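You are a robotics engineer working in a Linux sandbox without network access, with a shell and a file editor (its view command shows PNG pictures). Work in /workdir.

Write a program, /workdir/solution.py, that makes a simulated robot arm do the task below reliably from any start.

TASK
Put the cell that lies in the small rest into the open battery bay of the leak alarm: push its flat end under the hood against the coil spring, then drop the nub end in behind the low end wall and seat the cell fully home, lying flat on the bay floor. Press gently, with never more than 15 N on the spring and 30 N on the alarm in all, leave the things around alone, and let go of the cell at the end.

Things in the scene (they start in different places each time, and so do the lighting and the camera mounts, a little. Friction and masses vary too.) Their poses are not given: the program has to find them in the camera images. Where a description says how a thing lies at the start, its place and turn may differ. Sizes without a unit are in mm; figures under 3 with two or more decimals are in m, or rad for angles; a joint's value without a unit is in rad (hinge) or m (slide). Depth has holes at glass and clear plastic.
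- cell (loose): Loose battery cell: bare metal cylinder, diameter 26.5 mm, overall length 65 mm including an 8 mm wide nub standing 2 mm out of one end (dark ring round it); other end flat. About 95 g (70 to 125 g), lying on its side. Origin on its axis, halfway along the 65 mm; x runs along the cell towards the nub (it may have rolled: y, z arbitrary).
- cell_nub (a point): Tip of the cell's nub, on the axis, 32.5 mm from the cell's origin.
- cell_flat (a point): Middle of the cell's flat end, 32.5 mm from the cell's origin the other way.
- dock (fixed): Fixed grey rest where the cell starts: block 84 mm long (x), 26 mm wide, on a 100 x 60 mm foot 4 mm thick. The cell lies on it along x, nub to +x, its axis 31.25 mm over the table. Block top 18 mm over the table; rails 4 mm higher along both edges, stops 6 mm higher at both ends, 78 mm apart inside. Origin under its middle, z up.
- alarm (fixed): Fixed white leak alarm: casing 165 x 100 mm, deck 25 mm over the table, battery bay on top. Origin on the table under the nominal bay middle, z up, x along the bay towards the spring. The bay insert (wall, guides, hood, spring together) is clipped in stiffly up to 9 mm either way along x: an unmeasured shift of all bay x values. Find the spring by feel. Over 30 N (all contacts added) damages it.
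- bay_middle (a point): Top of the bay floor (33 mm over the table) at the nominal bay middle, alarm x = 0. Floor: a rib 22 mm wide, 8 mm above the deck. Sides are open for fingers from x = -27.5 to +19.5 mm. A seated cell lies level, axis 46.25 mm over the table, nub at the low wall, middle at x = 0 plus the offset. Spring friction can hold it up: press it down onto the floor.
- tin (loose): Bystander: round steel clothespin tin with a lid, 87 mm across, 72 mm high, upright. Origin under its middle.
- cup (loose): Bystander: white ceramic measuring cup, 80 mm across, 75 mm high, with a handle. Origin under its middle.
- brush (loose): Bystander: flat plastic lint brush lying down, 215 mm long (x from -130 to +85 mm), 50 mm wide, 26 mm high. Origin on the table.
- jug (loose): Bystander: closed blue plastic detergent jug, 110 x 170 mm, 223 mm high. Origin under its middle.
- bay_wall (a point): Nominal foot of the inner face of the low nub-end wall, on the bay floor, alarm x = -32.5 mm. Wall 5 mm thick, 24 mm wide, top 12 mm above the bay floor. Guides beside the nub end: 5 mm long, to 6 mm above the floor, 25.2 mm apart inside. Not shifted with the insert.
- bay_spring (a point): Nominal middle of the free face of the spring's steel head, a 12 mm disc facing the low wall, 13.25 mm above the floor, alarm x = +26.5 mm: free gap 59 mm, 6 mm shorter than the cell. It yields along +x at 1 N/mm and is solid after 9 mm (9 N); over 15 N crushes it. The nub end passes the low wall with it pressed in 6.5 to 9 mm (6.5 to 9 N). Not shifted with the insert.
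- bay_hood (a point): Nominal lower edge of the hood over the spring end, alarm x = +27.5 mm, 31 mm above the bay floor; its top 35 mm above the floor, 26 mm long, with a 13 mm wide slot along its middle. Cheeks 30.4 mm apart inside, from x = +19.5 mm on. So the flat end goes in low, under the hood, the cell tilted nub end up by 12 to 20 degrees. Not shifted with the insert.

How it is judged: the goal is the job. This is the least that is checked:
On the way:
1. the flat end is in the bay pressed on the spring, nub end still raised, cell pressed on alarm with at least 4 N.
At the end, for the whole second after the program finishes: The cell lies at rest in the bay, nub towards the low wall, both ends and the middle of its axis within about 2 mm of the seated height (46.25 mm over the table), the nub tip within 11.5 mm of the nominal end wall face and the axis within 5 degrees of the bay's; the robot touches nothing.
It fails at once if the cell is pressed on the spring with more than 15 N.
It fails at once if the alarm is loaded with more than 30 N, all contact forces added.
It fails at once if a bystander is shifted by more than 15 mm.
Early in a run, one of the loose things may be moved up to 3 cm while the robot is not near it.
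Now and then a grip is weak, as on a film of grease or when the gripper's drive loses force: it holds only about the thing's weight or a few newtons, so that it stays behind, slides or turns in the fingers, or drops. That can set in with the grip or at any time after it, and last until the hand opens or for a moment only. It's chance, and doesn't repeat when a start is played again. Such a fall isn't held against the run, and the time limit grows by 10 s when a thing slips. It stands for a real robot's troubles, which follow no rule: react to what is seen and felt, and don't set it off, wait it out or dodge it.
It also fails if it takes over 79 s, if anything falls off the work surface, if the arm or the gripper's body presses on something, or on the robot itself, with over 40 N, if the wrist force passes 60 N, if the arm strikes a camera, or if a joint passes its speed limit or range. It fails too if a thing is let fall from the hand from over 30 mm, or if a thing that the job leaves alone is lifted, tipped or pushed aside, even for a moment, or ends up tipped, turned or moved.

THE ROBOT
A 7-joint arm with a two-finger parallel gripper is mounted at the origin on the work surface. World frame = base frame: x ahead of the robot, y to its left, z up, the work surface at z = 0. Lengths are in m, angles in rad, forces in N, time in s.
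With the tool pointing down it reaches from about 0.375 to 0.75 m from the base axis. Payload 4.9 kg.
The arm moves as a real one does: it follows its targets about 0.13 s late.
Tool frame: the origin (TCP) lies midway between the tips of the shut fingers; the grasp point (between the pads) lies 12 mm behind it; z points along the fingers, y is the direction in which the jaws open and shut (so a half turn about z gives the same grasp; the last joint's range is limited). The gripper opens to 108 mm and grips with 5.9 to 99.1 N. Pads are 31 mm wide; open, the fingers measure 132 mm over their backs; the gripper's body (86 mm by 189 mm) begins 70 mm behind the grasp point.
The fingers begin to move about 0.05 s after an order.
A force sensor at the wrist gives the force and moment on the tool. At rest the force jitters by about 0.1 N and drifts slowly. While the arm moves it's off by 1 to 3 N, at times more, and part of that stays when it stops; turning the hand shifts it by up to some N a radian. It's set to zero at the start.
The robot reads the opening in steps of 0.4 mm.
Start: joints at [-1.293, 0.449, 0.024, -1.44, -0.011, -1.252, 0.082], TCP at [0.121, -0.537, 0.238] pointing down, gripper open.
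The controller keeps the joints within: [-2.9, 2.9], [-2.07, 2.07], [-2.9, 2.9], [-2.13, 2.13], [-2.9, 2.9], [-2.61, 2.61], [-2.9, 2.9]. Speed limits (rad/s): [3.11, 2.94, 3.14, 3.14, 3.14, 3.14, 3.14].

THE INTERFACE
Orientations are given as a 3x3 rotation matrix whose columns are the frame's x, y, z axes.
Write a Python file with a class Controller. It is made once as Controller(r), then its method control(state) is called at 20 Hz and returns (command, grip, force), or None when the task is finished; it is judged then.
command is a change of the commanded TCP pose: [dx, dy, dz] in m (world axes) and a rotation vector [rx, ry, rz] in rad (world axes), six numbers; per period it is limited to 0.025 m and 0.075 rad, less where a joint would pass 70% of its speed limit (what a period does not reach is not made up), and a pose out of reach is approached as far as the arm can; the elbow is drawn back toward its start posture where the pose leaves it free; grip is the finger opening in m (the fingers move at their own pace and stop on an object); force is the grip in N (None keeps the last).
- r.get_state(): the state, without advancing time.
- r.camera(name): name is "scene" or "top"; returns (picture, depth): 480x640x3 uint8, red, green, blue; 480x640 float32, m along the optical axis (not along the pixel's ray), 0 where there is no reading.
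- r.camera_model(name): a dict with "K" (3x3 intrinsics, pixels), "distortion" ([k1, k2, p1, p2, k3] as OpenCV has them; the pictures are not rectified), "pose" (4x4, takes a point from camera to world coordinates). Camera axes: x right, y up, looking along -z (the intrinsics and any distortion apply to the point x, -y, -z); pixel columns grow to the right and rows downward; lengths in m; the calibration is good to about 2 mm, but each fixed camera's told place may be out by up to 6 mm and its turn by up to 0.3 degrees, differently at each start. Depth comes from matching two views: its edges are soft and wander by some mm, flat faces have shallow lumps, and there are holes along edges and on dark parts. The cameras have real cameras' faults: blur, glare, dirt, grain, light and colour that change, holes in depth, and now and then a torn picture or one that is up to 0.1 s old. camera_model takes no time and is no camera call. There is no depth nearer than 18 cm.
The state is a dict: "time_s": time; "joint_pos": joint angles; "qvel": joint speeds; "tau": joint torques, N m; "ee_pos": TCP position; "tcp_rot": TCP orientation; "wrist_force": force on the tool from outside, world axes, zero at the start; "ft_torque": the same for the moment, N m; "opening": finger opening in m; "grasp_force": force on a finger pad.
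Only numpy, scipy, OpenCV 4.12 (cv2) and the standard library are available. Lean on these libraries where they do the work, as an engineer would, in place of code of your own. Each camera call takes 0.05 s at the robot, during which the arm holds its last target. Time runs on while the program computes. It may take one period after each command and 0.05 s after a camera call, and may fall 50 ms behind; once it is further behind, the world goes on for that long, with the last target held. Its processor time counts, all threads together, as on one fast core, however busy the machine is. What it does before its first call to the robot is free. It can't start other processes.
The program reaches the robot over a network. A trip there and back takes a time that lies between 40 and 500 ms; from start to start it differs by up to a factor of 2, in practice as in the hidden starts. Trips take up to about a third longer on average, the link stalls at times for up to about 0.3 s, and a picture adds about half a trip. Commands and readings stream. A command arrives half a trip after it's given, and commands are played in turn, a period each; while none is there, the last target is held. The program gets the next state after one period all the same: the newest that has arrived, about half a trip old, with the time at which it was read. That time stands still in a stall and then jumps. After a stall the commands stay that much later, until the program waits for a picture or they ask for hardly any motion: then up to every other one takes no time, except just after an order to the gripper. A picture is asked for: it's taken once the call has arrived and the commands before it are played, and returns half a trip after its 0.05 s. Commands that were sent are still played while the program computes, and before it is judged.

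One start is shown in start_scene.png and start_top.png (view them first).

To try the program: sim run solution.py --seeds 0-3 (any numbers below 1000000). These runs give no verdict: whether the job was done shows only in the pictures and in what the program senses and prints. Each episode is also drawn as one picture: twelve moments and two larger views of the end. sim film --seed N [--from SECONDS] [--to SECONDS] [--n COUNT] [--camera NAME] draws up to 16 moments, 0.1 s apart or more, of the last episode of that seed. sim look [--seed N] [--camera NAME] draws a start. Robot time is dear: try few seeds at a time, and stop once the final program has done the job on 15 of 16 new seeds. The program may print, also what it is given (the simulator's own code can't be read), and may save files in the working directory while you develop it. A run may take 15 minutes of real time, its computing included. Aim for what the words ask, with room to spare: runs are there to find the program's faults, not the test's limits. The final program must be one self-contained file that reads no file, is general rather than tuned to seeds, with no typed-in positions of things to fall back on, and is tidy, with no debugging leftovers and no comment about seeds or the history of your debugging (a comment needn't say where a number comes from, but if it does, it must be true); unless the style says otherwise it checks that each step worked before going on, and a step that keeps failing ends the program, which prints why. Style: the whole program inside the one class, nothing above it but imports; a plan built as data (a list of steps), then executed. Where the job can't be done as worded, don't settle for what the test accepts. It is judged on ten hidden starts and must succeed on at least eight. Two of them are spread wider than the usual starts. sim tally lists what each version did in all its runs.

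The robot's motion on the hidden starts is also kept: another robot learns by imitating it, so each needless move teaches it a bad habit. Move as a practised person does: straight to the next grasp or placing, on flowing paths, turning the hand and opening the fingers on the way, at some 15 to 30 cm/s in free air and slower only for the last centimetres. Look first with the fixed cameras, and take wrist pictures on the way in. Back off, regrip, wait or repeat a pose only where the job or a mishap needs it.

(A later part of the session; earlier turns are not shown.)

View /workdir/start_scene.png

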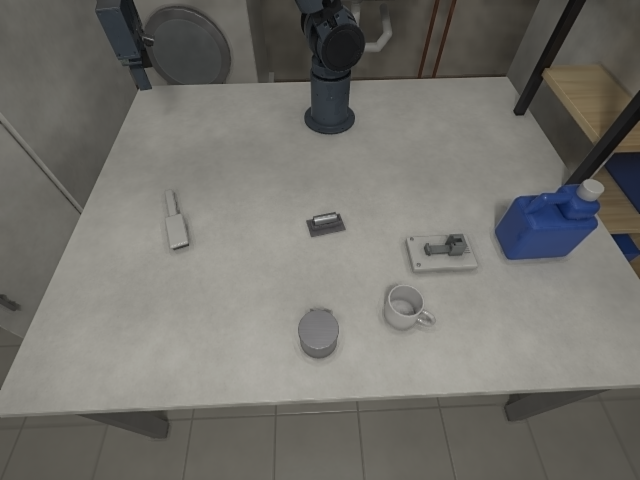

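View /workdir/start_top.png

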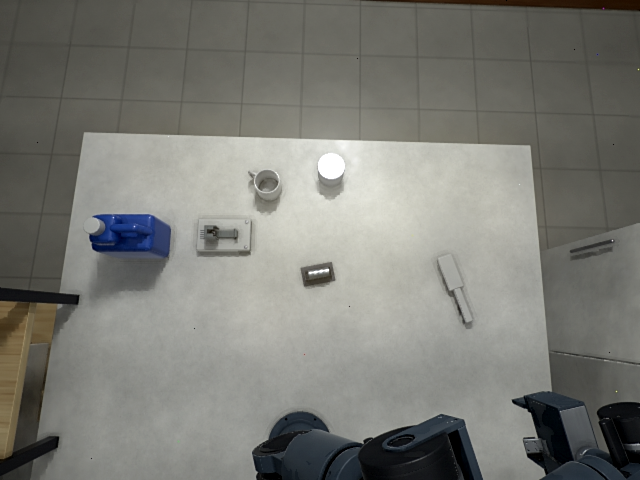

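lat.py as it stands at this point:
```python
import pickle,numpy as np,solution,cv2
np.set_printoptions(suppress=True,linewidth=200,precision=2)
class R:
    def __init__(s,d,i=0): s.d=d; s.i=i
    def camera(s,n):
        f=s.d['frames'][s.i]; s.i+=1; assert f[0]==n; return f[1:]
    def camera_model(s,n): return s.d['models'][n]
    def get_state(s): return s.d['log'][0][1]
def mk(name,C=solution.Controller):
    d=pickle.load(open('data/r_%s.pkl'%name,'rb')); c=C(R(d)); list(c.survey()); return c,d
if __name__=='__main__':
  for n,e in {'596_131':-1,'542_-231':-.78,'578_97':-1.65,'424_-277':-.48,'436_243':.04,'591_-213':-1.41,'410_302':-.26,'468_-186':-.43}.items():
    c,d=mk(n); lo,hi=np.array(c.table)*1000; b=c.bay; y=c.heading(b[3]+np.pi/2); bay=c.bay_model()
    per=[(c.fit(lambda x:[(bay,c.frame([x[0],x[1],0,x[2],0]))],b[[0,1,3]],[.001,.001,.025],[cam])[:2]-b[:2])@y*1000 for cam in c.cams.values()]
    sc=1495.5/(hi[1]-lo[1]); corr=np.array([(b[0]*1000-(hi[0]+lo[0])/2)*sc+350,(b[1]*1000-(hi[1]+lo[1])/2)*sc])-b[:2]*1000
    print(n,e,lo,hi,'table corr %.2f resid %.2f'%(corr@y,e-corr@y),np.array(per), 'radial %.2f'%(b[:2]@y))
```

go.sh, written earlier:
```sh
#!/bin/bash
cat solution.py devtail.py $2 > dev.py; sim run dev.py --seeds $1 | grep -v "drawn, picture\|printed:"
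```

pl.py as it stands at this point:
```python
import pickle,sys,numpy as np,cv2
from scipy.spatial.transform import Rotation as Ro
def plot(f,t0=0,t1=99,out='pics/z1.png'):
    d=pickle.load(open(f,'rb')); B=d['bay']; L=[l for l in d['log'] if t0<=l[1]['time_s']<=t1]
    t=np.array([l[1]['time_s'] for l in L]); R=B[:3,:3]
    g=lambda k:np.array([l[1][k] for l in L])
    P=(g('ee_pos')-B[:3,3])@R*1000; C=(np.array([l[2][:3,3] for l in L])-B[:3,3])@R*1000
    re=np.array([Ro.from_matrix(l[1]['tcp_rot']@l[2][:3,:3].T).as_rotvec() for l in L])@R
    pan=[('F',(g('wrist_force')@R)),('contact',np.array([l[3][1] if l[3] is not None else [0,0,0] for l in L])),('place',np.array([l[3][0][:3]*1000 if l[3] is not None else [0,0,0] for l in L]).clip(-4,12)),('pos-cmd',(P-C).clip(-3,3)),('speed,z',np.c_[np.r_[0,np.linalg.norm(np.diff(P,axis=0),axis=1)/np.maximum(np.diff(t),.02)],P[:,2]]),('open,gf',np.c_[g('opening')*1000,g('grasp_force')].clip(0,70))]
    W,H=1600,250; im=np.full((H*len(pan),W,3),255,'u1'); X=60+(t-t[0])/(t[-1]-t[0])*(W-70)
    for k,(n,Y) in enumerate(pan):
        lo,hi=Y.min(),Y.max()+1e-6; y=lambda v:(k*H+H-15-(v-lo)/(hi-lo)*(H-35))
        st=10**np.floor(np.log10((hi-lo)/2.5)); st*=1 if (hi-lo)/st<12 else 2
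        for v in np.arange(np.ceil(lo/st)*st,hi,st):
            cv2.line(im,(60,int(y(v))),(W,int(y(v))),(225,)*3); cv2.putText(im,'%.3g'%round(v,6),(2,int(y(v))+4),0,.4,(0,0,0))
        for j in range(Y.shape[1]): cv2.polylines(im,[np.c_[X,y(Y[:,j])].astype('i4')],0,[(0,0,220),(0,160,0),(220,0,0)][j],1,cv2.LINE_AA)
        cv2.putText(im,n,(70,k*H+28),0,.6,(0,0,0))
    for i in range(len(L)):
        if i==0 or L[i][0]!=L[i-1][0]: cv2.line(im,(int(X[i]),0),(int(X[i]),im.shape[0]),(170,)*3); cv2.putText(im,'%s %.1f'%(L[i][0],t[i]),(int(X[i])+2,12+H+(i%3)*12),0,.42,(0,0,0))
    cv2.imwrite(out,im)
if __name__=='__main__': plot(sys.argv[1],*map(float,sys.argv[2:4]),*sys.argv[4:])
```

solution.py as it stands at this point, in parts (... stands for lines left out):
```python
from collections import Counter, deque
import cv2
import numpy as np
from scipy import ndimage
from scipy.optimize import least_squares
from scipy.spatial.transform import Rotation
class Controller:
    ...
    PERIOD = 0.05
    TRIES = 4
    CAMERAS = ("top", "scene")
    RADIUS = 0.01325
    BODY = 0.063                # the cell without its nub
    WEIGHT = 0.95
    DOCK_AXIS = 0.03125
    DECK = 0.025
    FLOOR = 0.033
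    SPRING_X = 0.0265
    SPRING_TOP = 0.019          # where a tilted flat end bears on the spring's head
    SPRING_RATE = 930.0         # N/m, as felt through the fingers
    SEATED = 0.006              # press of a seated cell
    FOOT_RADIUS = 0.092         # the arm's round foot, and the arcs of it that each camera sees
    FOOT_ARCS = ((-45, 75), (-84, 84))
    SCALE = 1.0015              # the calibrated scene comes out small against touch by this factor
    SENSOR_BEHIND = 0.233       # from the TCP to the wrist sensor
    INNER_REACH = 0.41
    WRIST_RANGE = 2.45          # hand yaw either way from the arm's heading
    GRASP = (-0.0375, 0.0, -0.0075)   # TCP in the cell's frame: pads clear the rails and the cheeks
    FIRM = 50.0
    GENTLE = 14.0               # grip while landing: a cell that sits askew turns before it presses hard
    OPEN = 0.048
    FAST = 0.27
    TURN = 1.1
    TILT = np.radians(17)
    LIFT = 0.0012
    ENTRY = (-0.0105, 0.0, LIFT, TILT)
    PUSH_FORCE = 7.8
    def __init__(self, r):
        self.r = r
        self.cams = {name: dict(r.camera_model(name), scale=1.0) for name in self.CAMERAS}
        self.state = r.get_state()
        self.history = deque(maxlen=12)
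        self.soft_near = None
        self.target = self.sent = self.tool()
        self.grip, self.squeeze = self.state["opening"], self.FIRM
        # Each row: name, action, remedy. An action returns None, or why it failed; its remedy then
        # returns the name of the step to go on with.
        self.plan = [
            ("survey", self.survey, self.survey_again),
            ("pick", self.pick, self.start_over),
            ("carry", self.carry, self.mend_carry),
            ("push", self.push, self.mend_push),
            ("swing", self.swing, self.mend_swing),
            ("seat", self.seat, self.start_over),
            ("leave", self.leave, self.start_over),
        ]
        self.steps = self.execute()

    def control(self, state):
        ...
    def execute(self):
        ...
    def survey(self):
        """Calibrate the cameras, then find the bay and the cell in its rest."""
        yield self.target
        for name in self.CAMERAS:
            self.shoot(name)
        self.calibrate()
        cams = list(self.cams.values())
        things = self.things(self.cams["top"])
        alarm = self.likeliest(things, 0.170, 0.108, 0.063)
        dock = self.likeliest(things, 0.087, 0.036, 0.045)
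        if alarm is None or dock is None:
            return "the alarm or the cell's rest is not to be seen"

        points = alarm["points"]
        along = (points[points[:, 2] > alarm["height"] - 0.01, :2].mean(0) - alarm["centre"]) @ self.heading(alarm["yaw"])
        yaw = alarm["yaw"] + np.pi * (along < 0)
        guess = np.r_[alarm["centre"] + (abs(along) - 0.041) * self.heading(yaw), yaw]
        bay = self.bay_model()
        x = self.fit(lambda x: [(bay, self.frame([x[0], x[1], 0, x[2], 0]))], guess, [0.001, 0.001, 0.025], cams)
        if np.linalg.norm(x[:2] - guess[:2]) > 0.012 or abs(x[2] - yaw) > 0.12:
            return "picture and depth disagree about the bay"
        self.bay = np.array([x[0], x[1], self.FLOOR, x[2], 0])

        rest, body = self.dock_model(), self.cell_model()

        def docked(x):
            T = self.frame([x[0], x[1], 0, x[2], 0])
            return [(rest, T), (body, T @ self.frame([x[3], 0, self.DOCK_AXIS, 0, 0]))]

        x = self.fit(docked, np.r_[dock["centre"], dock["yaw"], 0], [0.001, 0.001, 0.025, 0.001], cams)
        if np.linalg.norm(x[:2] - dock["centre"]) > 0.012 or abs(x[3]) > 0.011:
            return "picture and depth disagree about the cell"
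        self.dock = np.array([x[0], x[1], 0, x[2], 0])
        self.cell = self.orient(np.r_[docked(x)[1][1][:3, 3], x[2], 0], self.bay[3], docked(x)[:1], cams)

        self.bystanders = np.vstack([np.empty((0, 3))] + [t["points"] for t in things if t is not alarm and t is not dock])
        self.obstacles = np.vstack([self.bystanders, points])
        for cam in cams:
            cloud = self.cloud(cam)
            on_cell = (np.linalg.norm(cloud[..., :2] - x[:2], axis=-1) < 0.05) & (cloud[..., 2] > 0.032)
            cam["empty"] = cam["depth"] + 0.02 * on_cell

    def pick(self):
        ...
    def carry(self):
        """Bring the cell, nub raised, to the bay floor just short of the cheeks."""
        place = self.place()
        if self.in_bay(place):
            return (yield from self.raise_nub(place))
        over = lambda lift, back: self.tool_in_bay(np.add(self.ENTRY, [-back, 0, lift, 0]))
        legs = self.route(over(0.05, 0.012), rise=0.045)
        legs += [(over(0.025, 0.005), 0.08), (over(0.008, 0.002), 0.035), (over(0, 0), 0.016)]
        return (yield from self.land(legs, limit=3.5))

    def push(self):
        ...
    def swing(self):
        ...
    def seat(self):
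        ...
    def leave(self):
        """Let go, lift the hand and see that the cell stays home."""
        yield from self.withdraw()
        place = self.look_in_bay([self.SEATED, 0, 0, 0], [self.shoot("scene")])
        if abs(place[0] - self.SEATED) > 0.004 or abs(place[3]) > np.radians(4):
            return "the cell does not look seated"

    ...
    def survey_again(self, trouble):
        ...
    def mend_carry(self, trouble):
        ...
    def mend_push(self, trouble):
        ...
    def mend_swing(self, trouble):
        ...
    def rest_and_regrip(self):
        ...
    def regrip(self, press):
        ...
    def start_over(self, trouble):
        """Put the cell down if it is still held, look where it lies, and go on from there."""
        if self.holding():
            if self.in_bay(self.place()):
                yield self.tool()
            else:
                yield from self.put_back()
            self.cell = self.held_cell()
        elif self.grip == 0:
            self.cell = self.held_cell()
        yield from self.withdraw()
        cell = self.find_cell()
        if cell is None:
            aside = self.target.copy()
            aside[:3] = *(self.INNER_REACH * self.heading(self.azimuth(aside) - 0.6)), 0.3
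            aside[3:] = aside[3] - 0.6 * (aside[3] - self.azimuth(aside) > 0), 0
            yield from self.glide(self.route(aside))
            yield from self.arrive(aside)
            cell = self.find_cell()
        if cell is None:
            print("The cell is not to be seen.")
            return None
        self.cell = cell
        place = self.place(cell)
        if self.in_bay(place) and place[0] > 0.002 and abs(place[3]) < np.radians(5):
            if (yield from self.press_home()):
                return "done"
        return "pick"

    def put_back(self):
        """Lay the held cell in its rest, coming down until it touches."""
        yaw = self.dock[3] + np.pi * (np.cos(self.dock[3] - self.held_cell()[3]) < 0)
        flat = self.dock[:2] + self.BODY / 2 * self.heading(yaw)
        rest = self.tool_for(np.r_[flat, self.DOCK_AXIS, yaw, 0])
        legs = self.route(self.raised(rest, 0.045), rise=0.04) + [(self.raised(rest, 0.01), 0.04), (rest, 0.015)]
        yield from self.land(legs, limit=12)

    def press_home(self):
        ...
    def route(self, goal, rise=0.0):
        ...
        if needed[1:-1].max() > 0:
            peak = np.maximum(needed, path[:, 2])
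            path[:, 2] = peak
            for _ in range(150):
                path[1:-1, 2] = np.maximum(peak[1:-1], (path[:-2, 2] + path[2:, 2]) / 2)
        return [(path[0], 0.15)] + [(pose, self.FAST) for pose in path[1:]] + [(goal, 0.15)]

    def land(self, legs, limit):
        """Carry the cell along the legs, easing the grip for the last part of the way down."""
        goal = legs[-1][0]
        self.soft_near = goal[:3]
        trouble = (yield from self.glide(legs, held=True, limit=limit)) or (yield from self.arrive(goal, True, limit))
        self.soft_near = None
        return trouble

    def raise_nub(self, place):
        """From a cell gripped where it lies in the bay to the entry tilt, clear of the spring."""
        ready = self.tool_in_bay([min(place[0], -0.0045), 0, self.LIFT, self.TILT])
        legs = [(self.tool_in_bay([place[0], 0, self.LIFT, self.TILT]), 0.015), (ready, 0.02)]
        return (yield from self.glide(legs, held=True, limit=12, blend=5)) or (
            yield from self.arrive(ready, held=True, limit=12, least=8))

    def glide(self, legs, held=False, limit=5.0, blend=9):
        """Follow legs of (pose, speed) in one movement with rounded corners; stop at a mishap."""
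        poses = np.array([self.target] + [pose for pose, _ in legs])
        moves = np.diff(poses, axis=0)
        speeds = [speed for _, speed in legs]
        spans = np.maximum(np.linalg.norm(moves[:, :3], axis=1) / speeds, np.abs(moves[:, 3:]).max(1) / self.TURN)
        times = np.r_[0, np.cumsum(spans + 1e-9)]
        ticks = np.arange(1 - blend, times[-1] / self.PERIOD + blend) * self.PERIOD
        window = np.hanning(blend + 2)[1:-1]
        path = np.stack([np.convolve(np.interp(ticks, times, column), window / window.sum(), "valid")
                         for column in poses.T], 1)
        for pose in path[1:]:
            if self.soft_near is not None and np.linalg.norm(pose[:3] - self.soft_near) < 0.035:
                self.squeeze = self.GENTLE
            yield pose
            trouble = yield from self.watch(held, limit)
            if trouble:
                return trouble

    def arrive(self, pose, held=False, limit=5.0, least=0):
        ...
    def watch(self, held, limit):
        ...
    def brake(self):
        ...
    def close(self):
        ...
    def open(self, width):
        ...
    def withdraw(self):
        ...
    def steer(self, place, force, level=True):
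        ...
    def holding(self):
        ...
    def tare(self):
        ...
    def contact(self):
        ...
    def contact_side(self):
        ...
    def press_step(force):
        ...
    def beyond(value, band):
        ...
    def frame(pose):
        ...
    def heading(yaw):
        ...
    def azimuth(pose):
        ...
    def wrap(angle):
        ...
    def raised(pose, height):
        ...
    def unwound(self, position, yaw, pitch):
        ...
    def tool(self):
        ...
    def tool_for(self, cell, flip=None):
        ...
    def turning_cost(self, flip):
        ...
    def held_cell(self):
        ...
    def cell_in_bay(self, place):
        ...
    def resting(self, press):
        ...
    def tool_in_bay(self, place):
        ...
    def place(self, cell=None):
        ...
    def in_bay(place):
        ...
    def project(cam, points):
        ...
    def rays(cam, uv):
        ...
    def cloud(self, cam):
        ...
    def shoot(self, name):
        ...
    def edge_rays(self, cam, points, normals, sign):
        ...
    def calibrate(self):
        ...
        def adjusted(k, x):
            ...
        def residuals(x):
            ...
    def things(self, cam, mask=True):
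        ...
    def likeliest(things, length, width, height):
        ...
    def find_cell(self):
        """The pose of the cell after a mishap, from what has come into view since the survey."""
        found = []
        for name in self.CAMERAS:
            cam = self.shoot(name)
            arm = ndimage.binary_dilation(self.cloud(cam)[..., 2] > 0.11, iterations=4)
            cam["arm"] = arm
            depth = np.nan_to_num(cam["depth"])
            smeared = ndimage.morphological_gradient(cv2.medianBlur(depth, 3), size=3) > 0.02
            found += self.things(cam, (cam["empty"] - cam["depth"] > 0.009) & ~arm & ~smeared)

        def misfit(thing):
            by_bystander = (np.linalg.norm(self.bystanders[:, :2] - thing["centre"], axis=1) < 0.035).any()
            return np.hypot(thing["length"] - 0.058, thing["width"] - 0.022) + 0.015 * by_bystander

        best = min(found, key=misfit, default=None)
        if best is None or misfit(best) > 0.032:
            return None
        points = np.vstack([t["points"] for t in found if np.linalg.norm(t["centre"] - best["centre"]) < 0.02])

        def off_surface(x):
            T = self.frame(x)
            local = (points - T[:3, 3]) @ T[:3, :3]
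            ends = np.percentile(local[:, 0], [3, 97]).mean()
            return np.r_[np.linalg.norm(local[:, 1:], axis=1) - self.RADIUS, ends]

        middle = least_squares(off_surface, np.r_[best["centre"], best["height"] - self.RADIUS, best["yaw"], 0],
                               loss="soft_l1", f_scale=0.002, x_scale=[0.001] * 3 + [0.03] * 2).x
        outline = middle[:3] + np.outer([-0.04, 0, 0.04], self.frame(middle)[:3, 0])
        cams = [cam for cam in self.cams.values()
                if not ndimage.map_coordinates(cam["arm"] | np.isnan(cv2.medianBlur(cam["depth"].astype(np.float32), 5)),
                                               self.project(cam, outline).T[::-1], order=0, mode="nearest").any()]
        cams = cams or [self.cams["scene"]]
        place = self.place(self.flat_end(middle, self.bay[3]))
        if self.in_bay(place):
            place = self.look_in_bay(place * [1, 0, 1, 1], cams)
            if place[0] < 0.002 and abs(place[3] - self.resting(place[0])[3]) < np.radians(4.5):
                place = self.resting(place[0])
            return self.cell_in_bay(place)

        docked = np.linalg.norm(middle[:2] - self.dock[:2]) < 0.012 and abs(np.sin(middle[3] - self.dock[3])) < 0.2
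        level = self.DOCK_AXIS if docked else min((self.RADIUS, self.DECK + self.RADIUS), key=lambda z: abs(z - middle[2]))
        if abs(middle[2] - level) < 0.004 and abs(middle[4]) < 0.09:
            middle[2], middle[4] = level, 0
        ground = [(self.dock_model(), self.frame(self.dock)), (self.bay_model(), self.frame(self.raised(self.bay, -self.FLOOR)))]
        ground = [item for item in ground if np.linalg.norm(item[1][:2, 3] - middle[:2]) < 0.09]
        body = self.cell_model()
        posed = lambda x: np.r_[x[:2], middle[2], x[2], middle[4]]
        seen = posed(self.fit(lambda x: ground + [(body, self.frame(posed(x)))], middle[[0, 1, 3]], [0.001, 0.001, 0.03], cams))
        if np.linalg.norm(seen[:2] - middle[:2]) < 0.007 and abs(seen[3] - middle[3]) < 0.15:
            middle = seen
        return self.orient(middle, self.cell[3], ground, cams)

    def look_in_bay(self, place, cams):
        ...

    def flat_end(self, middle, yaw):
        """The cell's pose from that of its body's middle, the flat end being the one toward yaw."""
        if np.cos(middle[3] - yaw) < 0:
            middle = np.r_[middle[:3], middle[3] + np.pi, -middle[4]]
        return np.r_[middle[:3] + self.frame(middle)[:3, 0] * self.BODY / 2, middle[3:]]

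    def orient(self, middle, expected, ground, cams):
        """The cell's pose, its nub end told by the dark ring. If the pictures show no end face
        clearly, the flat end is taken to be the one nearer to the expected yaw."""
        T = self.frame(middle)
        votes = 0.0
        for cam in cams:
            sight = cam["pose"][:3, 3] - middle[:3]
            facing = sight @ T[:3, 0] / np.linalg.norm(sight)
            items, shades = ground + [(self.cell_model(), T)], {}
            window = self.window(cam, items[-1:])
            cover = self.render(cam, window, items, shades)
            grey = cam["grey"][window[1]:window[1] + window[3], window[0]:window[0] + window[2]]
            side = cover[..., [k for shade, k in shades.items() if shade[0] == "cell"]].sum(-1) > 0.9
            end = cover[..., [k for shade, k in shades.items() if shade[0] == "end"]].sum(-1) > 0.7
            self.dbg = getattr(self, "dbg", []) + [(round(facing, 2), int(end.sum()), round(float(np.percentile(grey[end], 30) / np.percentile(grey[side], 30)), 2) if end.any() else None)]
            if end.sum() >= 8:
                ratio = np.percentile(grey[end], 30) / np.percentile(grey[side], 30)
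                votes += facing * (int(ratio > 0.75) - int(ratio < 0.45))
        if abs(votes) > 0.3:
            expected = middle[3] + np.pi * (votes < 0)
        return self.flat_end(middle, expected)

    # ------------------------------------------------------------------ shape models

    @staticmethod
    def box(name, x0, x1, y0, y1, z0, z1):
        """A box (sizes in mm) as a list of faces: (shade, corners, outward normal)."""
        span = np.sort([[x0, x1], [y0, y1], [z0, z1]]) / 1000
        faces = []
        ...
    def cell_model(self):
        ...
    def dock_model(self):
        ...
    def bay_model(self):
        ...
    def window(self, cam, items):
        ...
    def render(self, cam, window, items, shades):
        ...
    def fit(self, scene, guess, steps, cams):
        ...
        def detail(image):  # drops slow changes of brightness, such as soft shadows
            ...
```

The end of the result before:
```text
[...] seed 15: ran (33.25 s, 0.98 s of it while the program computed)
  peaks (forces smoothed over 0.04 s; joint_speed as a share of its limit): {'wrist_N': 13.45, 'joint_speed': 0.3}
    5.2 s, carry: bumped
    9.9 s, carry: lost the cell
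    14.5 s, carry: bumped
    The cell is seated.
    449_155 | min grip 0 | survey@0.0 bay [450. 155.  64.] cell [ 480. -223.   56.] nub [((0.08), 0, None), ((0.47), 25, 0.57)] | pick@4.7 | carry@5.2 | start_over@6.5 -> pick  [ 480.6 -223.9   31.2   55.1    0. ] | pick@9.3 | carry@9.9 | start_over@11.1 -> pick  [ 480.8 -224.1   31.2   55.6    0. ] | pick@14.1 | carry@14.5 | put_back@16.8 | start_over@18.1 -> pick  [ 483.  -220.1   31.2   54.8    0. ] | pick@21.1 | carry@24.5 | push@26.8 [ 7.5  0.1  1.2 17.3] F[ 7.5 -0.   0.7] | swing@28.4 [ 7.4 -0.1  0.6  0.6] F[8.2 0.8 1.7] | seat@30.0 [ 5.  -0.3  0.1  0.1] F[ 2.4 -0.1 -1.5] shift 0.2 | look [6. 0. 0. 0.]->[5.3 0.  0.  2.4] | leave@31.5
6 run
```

```bash
cd /workdir; rm -f data/r_501_-265.pkl; python3 pl.py data/r_449_155.pkl 3.5 17 pics/z2.png
cat > nub2.py <<'E'
from lat import *
import glob
class C(solution.Controller):
    def orient(s,middle,expected,ground,cams):
        if np.sin(middle[3])<0: middle=middle+[0,0,0,np.pi,0]
        T=s.frame(middle)
        for cam in cams:
            e=cam['pose'][:3,3]-middle[:3]; e/=np.linalg.norm(e); f=e@T[:3,0]
            if abs(f)<.24: continue
            ax=T[:3,0]-f*e; ax/=np.linalg.norm(ax); up=np.cross(e,ax)
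            X,Y=np.meshgrid(np.arange(-.025,.025,.0002),np.arange(.02,-.02,-.0002))
            c0=middle[:3]+T[:3,0]*np.sign(f)*.0315
            uv=s.project(cam,c0+X[...,None]*ax*np.sign(f)+Y[...,None]*up).astype('f4')
            o=cv2.remap(cam['grey'],uv[...,0],uv[...,1],cv2.INTER_CUBIC); o=(o*100/np.median(o)).clip(0,255).astype('u1')
            cv2.putText(o,'%.2f y%.0f'%(f,np.degrees(middle[3])%360),(5,15),0,.5,255,1); TILES.append((f,o))
        return s.flat_end(middle,expected)
TILES=[]
for f in sorted(glob.glob('data/r_*.pkl')): mk(f[7:-4],C)
T=[t[1] for t in sorted(TILES,key=lambda t:t[0])]; T+=[T[0]*0]*(-len(T)%6)
cv2.imwrite('pics/z1.png',np.vstack([np.hstack(T[i:i+6]) for i in range(0,len(T),6)]))
E
python3 nub2.py
```

View /workdir/pics/z1.png

View /workdir/pics/z2.png

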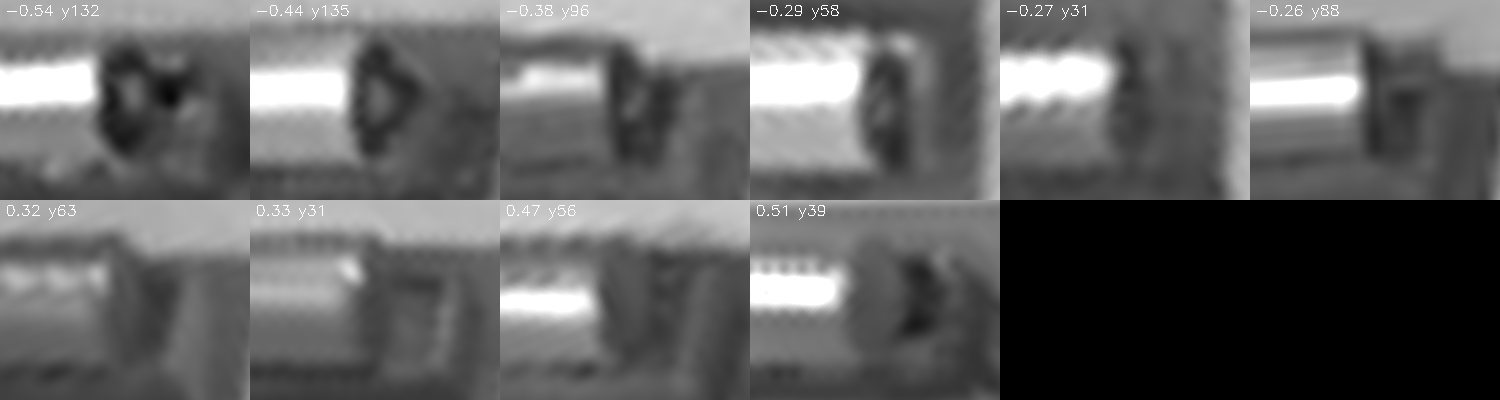

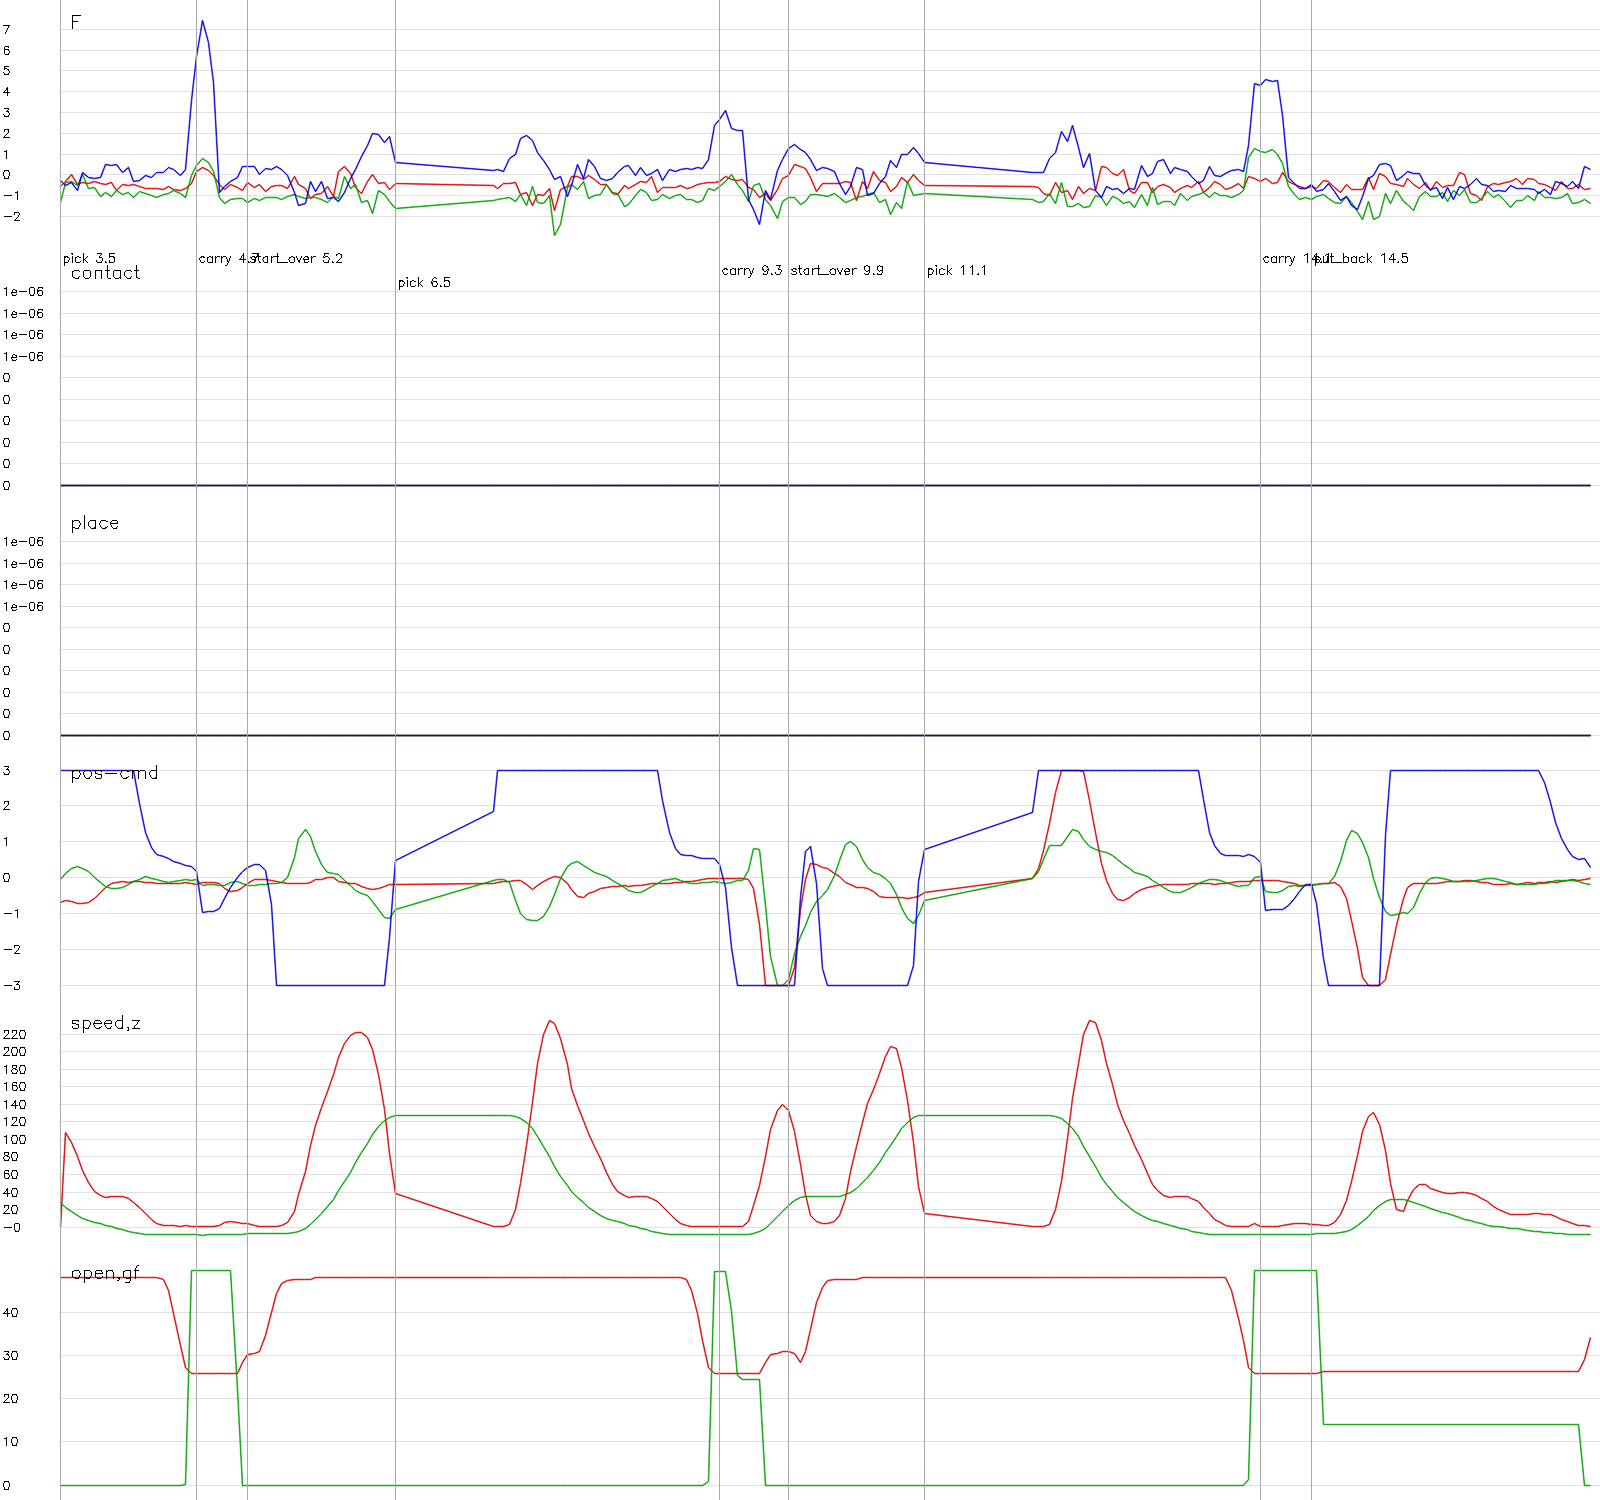

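```bash
cd /workdir; cat > ed.py <<'E'
s=open('solution.py').read()
def rep(a,b):
    global s
    assert s.count(a)>=1,a
    s=s.replace(a,b)
def between(a,b,new):
    global s
    i=s.index(a); j=s.index(b,i); s=s[:i]+new+s[j:]
def save(): open('solution.py','w').write(s)
E
python3 - <<'E'
from ed import *
between("    def land(self","    def raise_nub",'''    def land(self, legs, touch):
        """Carry the cell along the legs; for the last part, ease the grip and stop at a force of touch."""
        return (yield from self.glide(legs, held=True, limit=12, touch=touch)) or (
            yield from self.arrive(legs[-1][0], held=True, limit=touch))

''')
rep("self.land(legs, limit=","self.land(legs, touch=")
rep("limit=5.0, blend=9):","limit=5.0, blend=9, touch=None):")
rep("""            if self.soft_near is not None and np.linalg.norm(pose[:3] - self.soft_near) < 0.035:
                self.squeeze = self.GENTLE
""","""            if touch and np.linalg.norm(pose[:3] - path[-1, :3]) < 0.035:
                self.squeeze, limit = self.GENTLE, touch
""")
rep("        self.soft_near = None\n","")
rep("abs(place[3]) > np.radians(4):","abs(place[3]) > np.radians(7):")
rep("abs(place[3]) < np.radians(5):","abs(place[3]) < np.radians(7):")
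between("    def orient(self","    # ------------------------------------------------------------------ shape",'''    def orient(self, middle, expected, cams):
        """The cell's pose. The nub end shows a dark ring round a bright middle; the less clearly an
        end is seen, the more it counts which end points toward the expected yaw."""
        T = self.frame(middle)
        flat_ahead = np.cos(middle[3] - expected)
        angle = np.linspace(0, 2 * np.pi, 24, endpoint=False)
        circle = np.c_[0 * angle, np.cos(angle), np.sin(angle)]
        for cam in cams:
            sight = (cam["pose"][:3, 3] - middle[:3]) @ T[:3, :3]
            facing = sight[0] / np.linalg.norm(sight)
            end = np.sign(facing) * np.array([self.BODY / 2, 0, 0])

            def brightness(points):
                uv = self.project(cam, points @ T[:3, :3].T + T[:3, 3])
                return ndimage.map_coordinates(cam["grey"], uv.T[::-1], order=1, mode="nearest") + 1

            ring = np.percentile(brightness(end + 0.0085 * circle), 25)
            centre = brightness(np.outer([1.0, 1.03, 1.06], end)).max()
            side = np.percentile(brightness(end / 2 + self.RADIUS * circle[circle @ sight > 0.3 * np.hypot(*sight[1:])]), 25)
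            nub = np.log(centre / ring) - 0.25 + 0.5 * np.log(0.6 * side / ring)
            self.dbg = getattr(self, "dbg", []) + [(round(float(facing), 2), round(float(np.log(centre / ring)), 2), round(float(ring / side), 2), round(float(nub), 2))] * bool(abs(facing) > 0.2)
            flat_ahead -= np.sign(facing) * np.clip((abs(facing) - 0.25) / 0.2, 0, 1) * np.clip(4 * nub, -1.2, 1.2)
        return self.flat_end(middle, middle[3] + np.pi * (flat_ahead < 0))

''')
rep("self.bay[3], docked(x)[:1], cams)","self.bay[3], cams)")
rep("self.cell[3], ground, cams)","self.cell[3], cams)")
save()
E
cat > nub3.py <<'E'
from lat import *
import glob
for f in sorted(glob.glob('data/r_*.pkl')):
    c,d=mk(f[7:-4]); print(f,round(np.degrees(c.cell[3])%360),c.dbg,end=' '); c.dbg=[]
    if len(d['frames'])>=15:
        c.flip=1; o=c.find_cell(); print('| later',None if o is None else (round(o[2]*1e3),round(np.degrees(o[3])%360)),c.dbg,end='')
    print()
E
python3 nub3.py
cat > inj2.py <<'E'
Dev=Controller
class Controller(Dev):
    def after_survey(s):
        k=int(abs(s.bay0[1])*1e3); e=[3,-3,4.5,-2.4][k%4]; s.bay[:2]+=e*1e-3*s.heading(s.bay[3]+np.pi/2); s.notes.append('ERR %s'%e)
    def contact_side(s):
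        o=Dev.contact_side(s); s.notes.append('side %.1f'%(o*1e3)); return o
E
./go.sh 16-19 inj2.py
```

```text
data/r_410_302.pkl 103 [] 
data/r_424_-277.pkl 58 [(-0.29, 0.16, 0.43, 0.07)] 
data/r_429_-161.pkl 71 [] | later (13, 68) []
data/r_436_243.pkl 91 [] 
data/r_449_155.pkl 56 [(0.47, 0.1, 0.63, -0.17)] | later (31, 55) [(0.48, 0.15, 0.56, -0.06)]
data/r_468_-186.pkl 132 [(-0.54, 0.87, 0.35, 0.89)] | later (46, 106) []
data/r_501_-266.pkl 72 [] 
data/r_512_151.pkl 135 [(-0.44, 0.57, 0.38, 0.56)] 
data/r_542_-231.pkl 72 [] 
data/r_544_-130.pkl 31 [(-0.27, 0.07, 0.6, -0.19), (0.33, -0.01, 0.71, -0.34)] | later (31, 31) [(0.33, 0.03, 0.73, -0.32)]
data/r_559_176.pkl 90 [] | later (13, 85) []
data/r_578_97.pkl 78 [(0.21, 0.07, 0.78, -0.31)] 
data/r_590_203.pkl 39 [(0.51, 0.07, 0.66, -0.22)] | later (13, 41) [(-0.22, 0.1, 1.02, -0.42), (0.31, 0.07, 0.79, -0.32)]
data/r_591_-213.pkl 88 [(-0.26, 0.21, 0.54, 0.01)] 
data/r_596_131.pkl 63 [(0.32, 0.09, 0.77, -0.29)] 
data/r_626_-96.pkl 96 [(-0.2, 0.1, 0.64, -0.19), (-0.38, 0.33, 0.59, 0.09)] | later (13, 100) [(-0.32, 0.31, 0.75, -0.05)]
seed 16: stopped at 6.14 s: the arm or the gripper's body pressed on something with over 40 N (gripper body/arm wrist3 on jug_c0) (6.14 s, 0.72 s of it while the program computed)
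  peaks (forces smoothed over 0.04 s; joint_speed as a share of its limit): {'wrist_N': 41.76, 'joint_speed': 0.26}
seed 17: ran (24.33 s, 0.63 s of it while the program computed)
  peaks (forces smoothed over 0.04 s; joint_speed as a share of its limit): {'wrist_N': 12.3, 'joint_speed': 0.29}
    9.6 s, push: blocked
    12.0 s, push: slipped
    The cell is seated.
    569_178 | min grip 14 | ERR 4.5 | survey@0.0 bay [570. 178.  83.] cell [ 502. -186.   98.] nub [] | pick@5.2 | carry@8.8 | push@9.6 [-7.  -0.2  1.5 17.1] F[ 2.8 -0.5  0.3] | side 11.0 | mend_push@10.3 | push@12.0 [ 2.4  1.4  1.1 17.1] F[ 3.1 -2.6  1. ] | regrip@15.4 | rest_and_regrip@15.4 | mend_push@15.4 | push@17.3 [ 7.9  0.1  1.2 17.2] F[ 7.5 -0.   0.8] | swing@19.0 [7.5 0.  0.6 0.5] F[8.  2.1 0.8] | seat@21.1 [5.2 0.5 0.1 0. ] F[ 2.2 -2.3  1.6] shift 0.7 | look [6. 0. 0. 0.]->[6.3 0.  0.  1.7] | leave@22.5
seed 18: ran (21.76 s, 0.7 s of it while the program computed)
  peaks (forces smoothed over 0.04 s; joint_speed as a share of its limit): {'wrist_N': 12.66, 'joint_speed': 0.25}
    The cell is seated.
    638_-99 | min grip 14 | ERR -2.4 | survey@0.0 bay [ 638. -100.   66.] cell [559. 298.  84.] nub [(-0.28, 0.25, 0.5, 0.09), (-0.3, 0.36, 0.73, 0.02)] | pick@7.1 | carry@11.4 | push@14.6 [ 8.  -0.   1.2 17.2] F[7.5 0.  0.6] | swing@16.2 [7.8 0.1 0.6 0.5] F[7.9 1.4 1. ] | seat@18.4 [ 5.6  0.7 -0.1  0. ] F[ 2.  -2.7  2.6] shift -2.2 | look [6. 0. 0. 0.]->[7.  0.  0.  5.7] | leave@19.8
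seed 19: ran (31.22 s, 0.94 s of it while the program computed)
  peaks (forces smoothed over 0.04 s; joint_speed as a share of its limit): {'wrist_N': 9.72, 'joint_speed': 0.21}
    7.4 s, carry: lost the cell
    16.2 s, push: blocked
    18.8 s, push: slipped
    The cell is seated.
    599_-156 | min grip 0 | ERR 3 | survey@0.0 bay [ 599. -157.   65.] cell [561. 209. 106.] nub [(-0.44, 0.51, 0.44, 0.42)] | pick@6.7 | carry@7.4 | start_over@8.8 -> pick  [561.1 209.8  31.2 105.7   0. ] | pick@12.1 | carry@15.6 | push@16.2 [-7.4  0.   1.6 17.1] F[ 3.6 -1.5 -0.1] | side 13.7 | mend_push@16.9 | push@18.8 [ 6.8 -0.   1.3 17.1] F[ 1.8 -0.3  0.4] | regrip@22.4 | rest_and_regrip@22.4 | mend_push@22.4 | push@24.4 [ 7.4  0.   1.2 17.2] F[ 7.4 -1.2  0.9] | swing@26.0 [7.2 0.  0.6 0.5] F[7.9 0.9 1.1] | seat@27.8 [ 5.1 -0.3  0.2  0.1] F[2.7 0.  4.7] shift 0.9 | look [6. 0. 0. 0.]->[6.1 0.  0.  1.5] | leave@29.3
4 run
```

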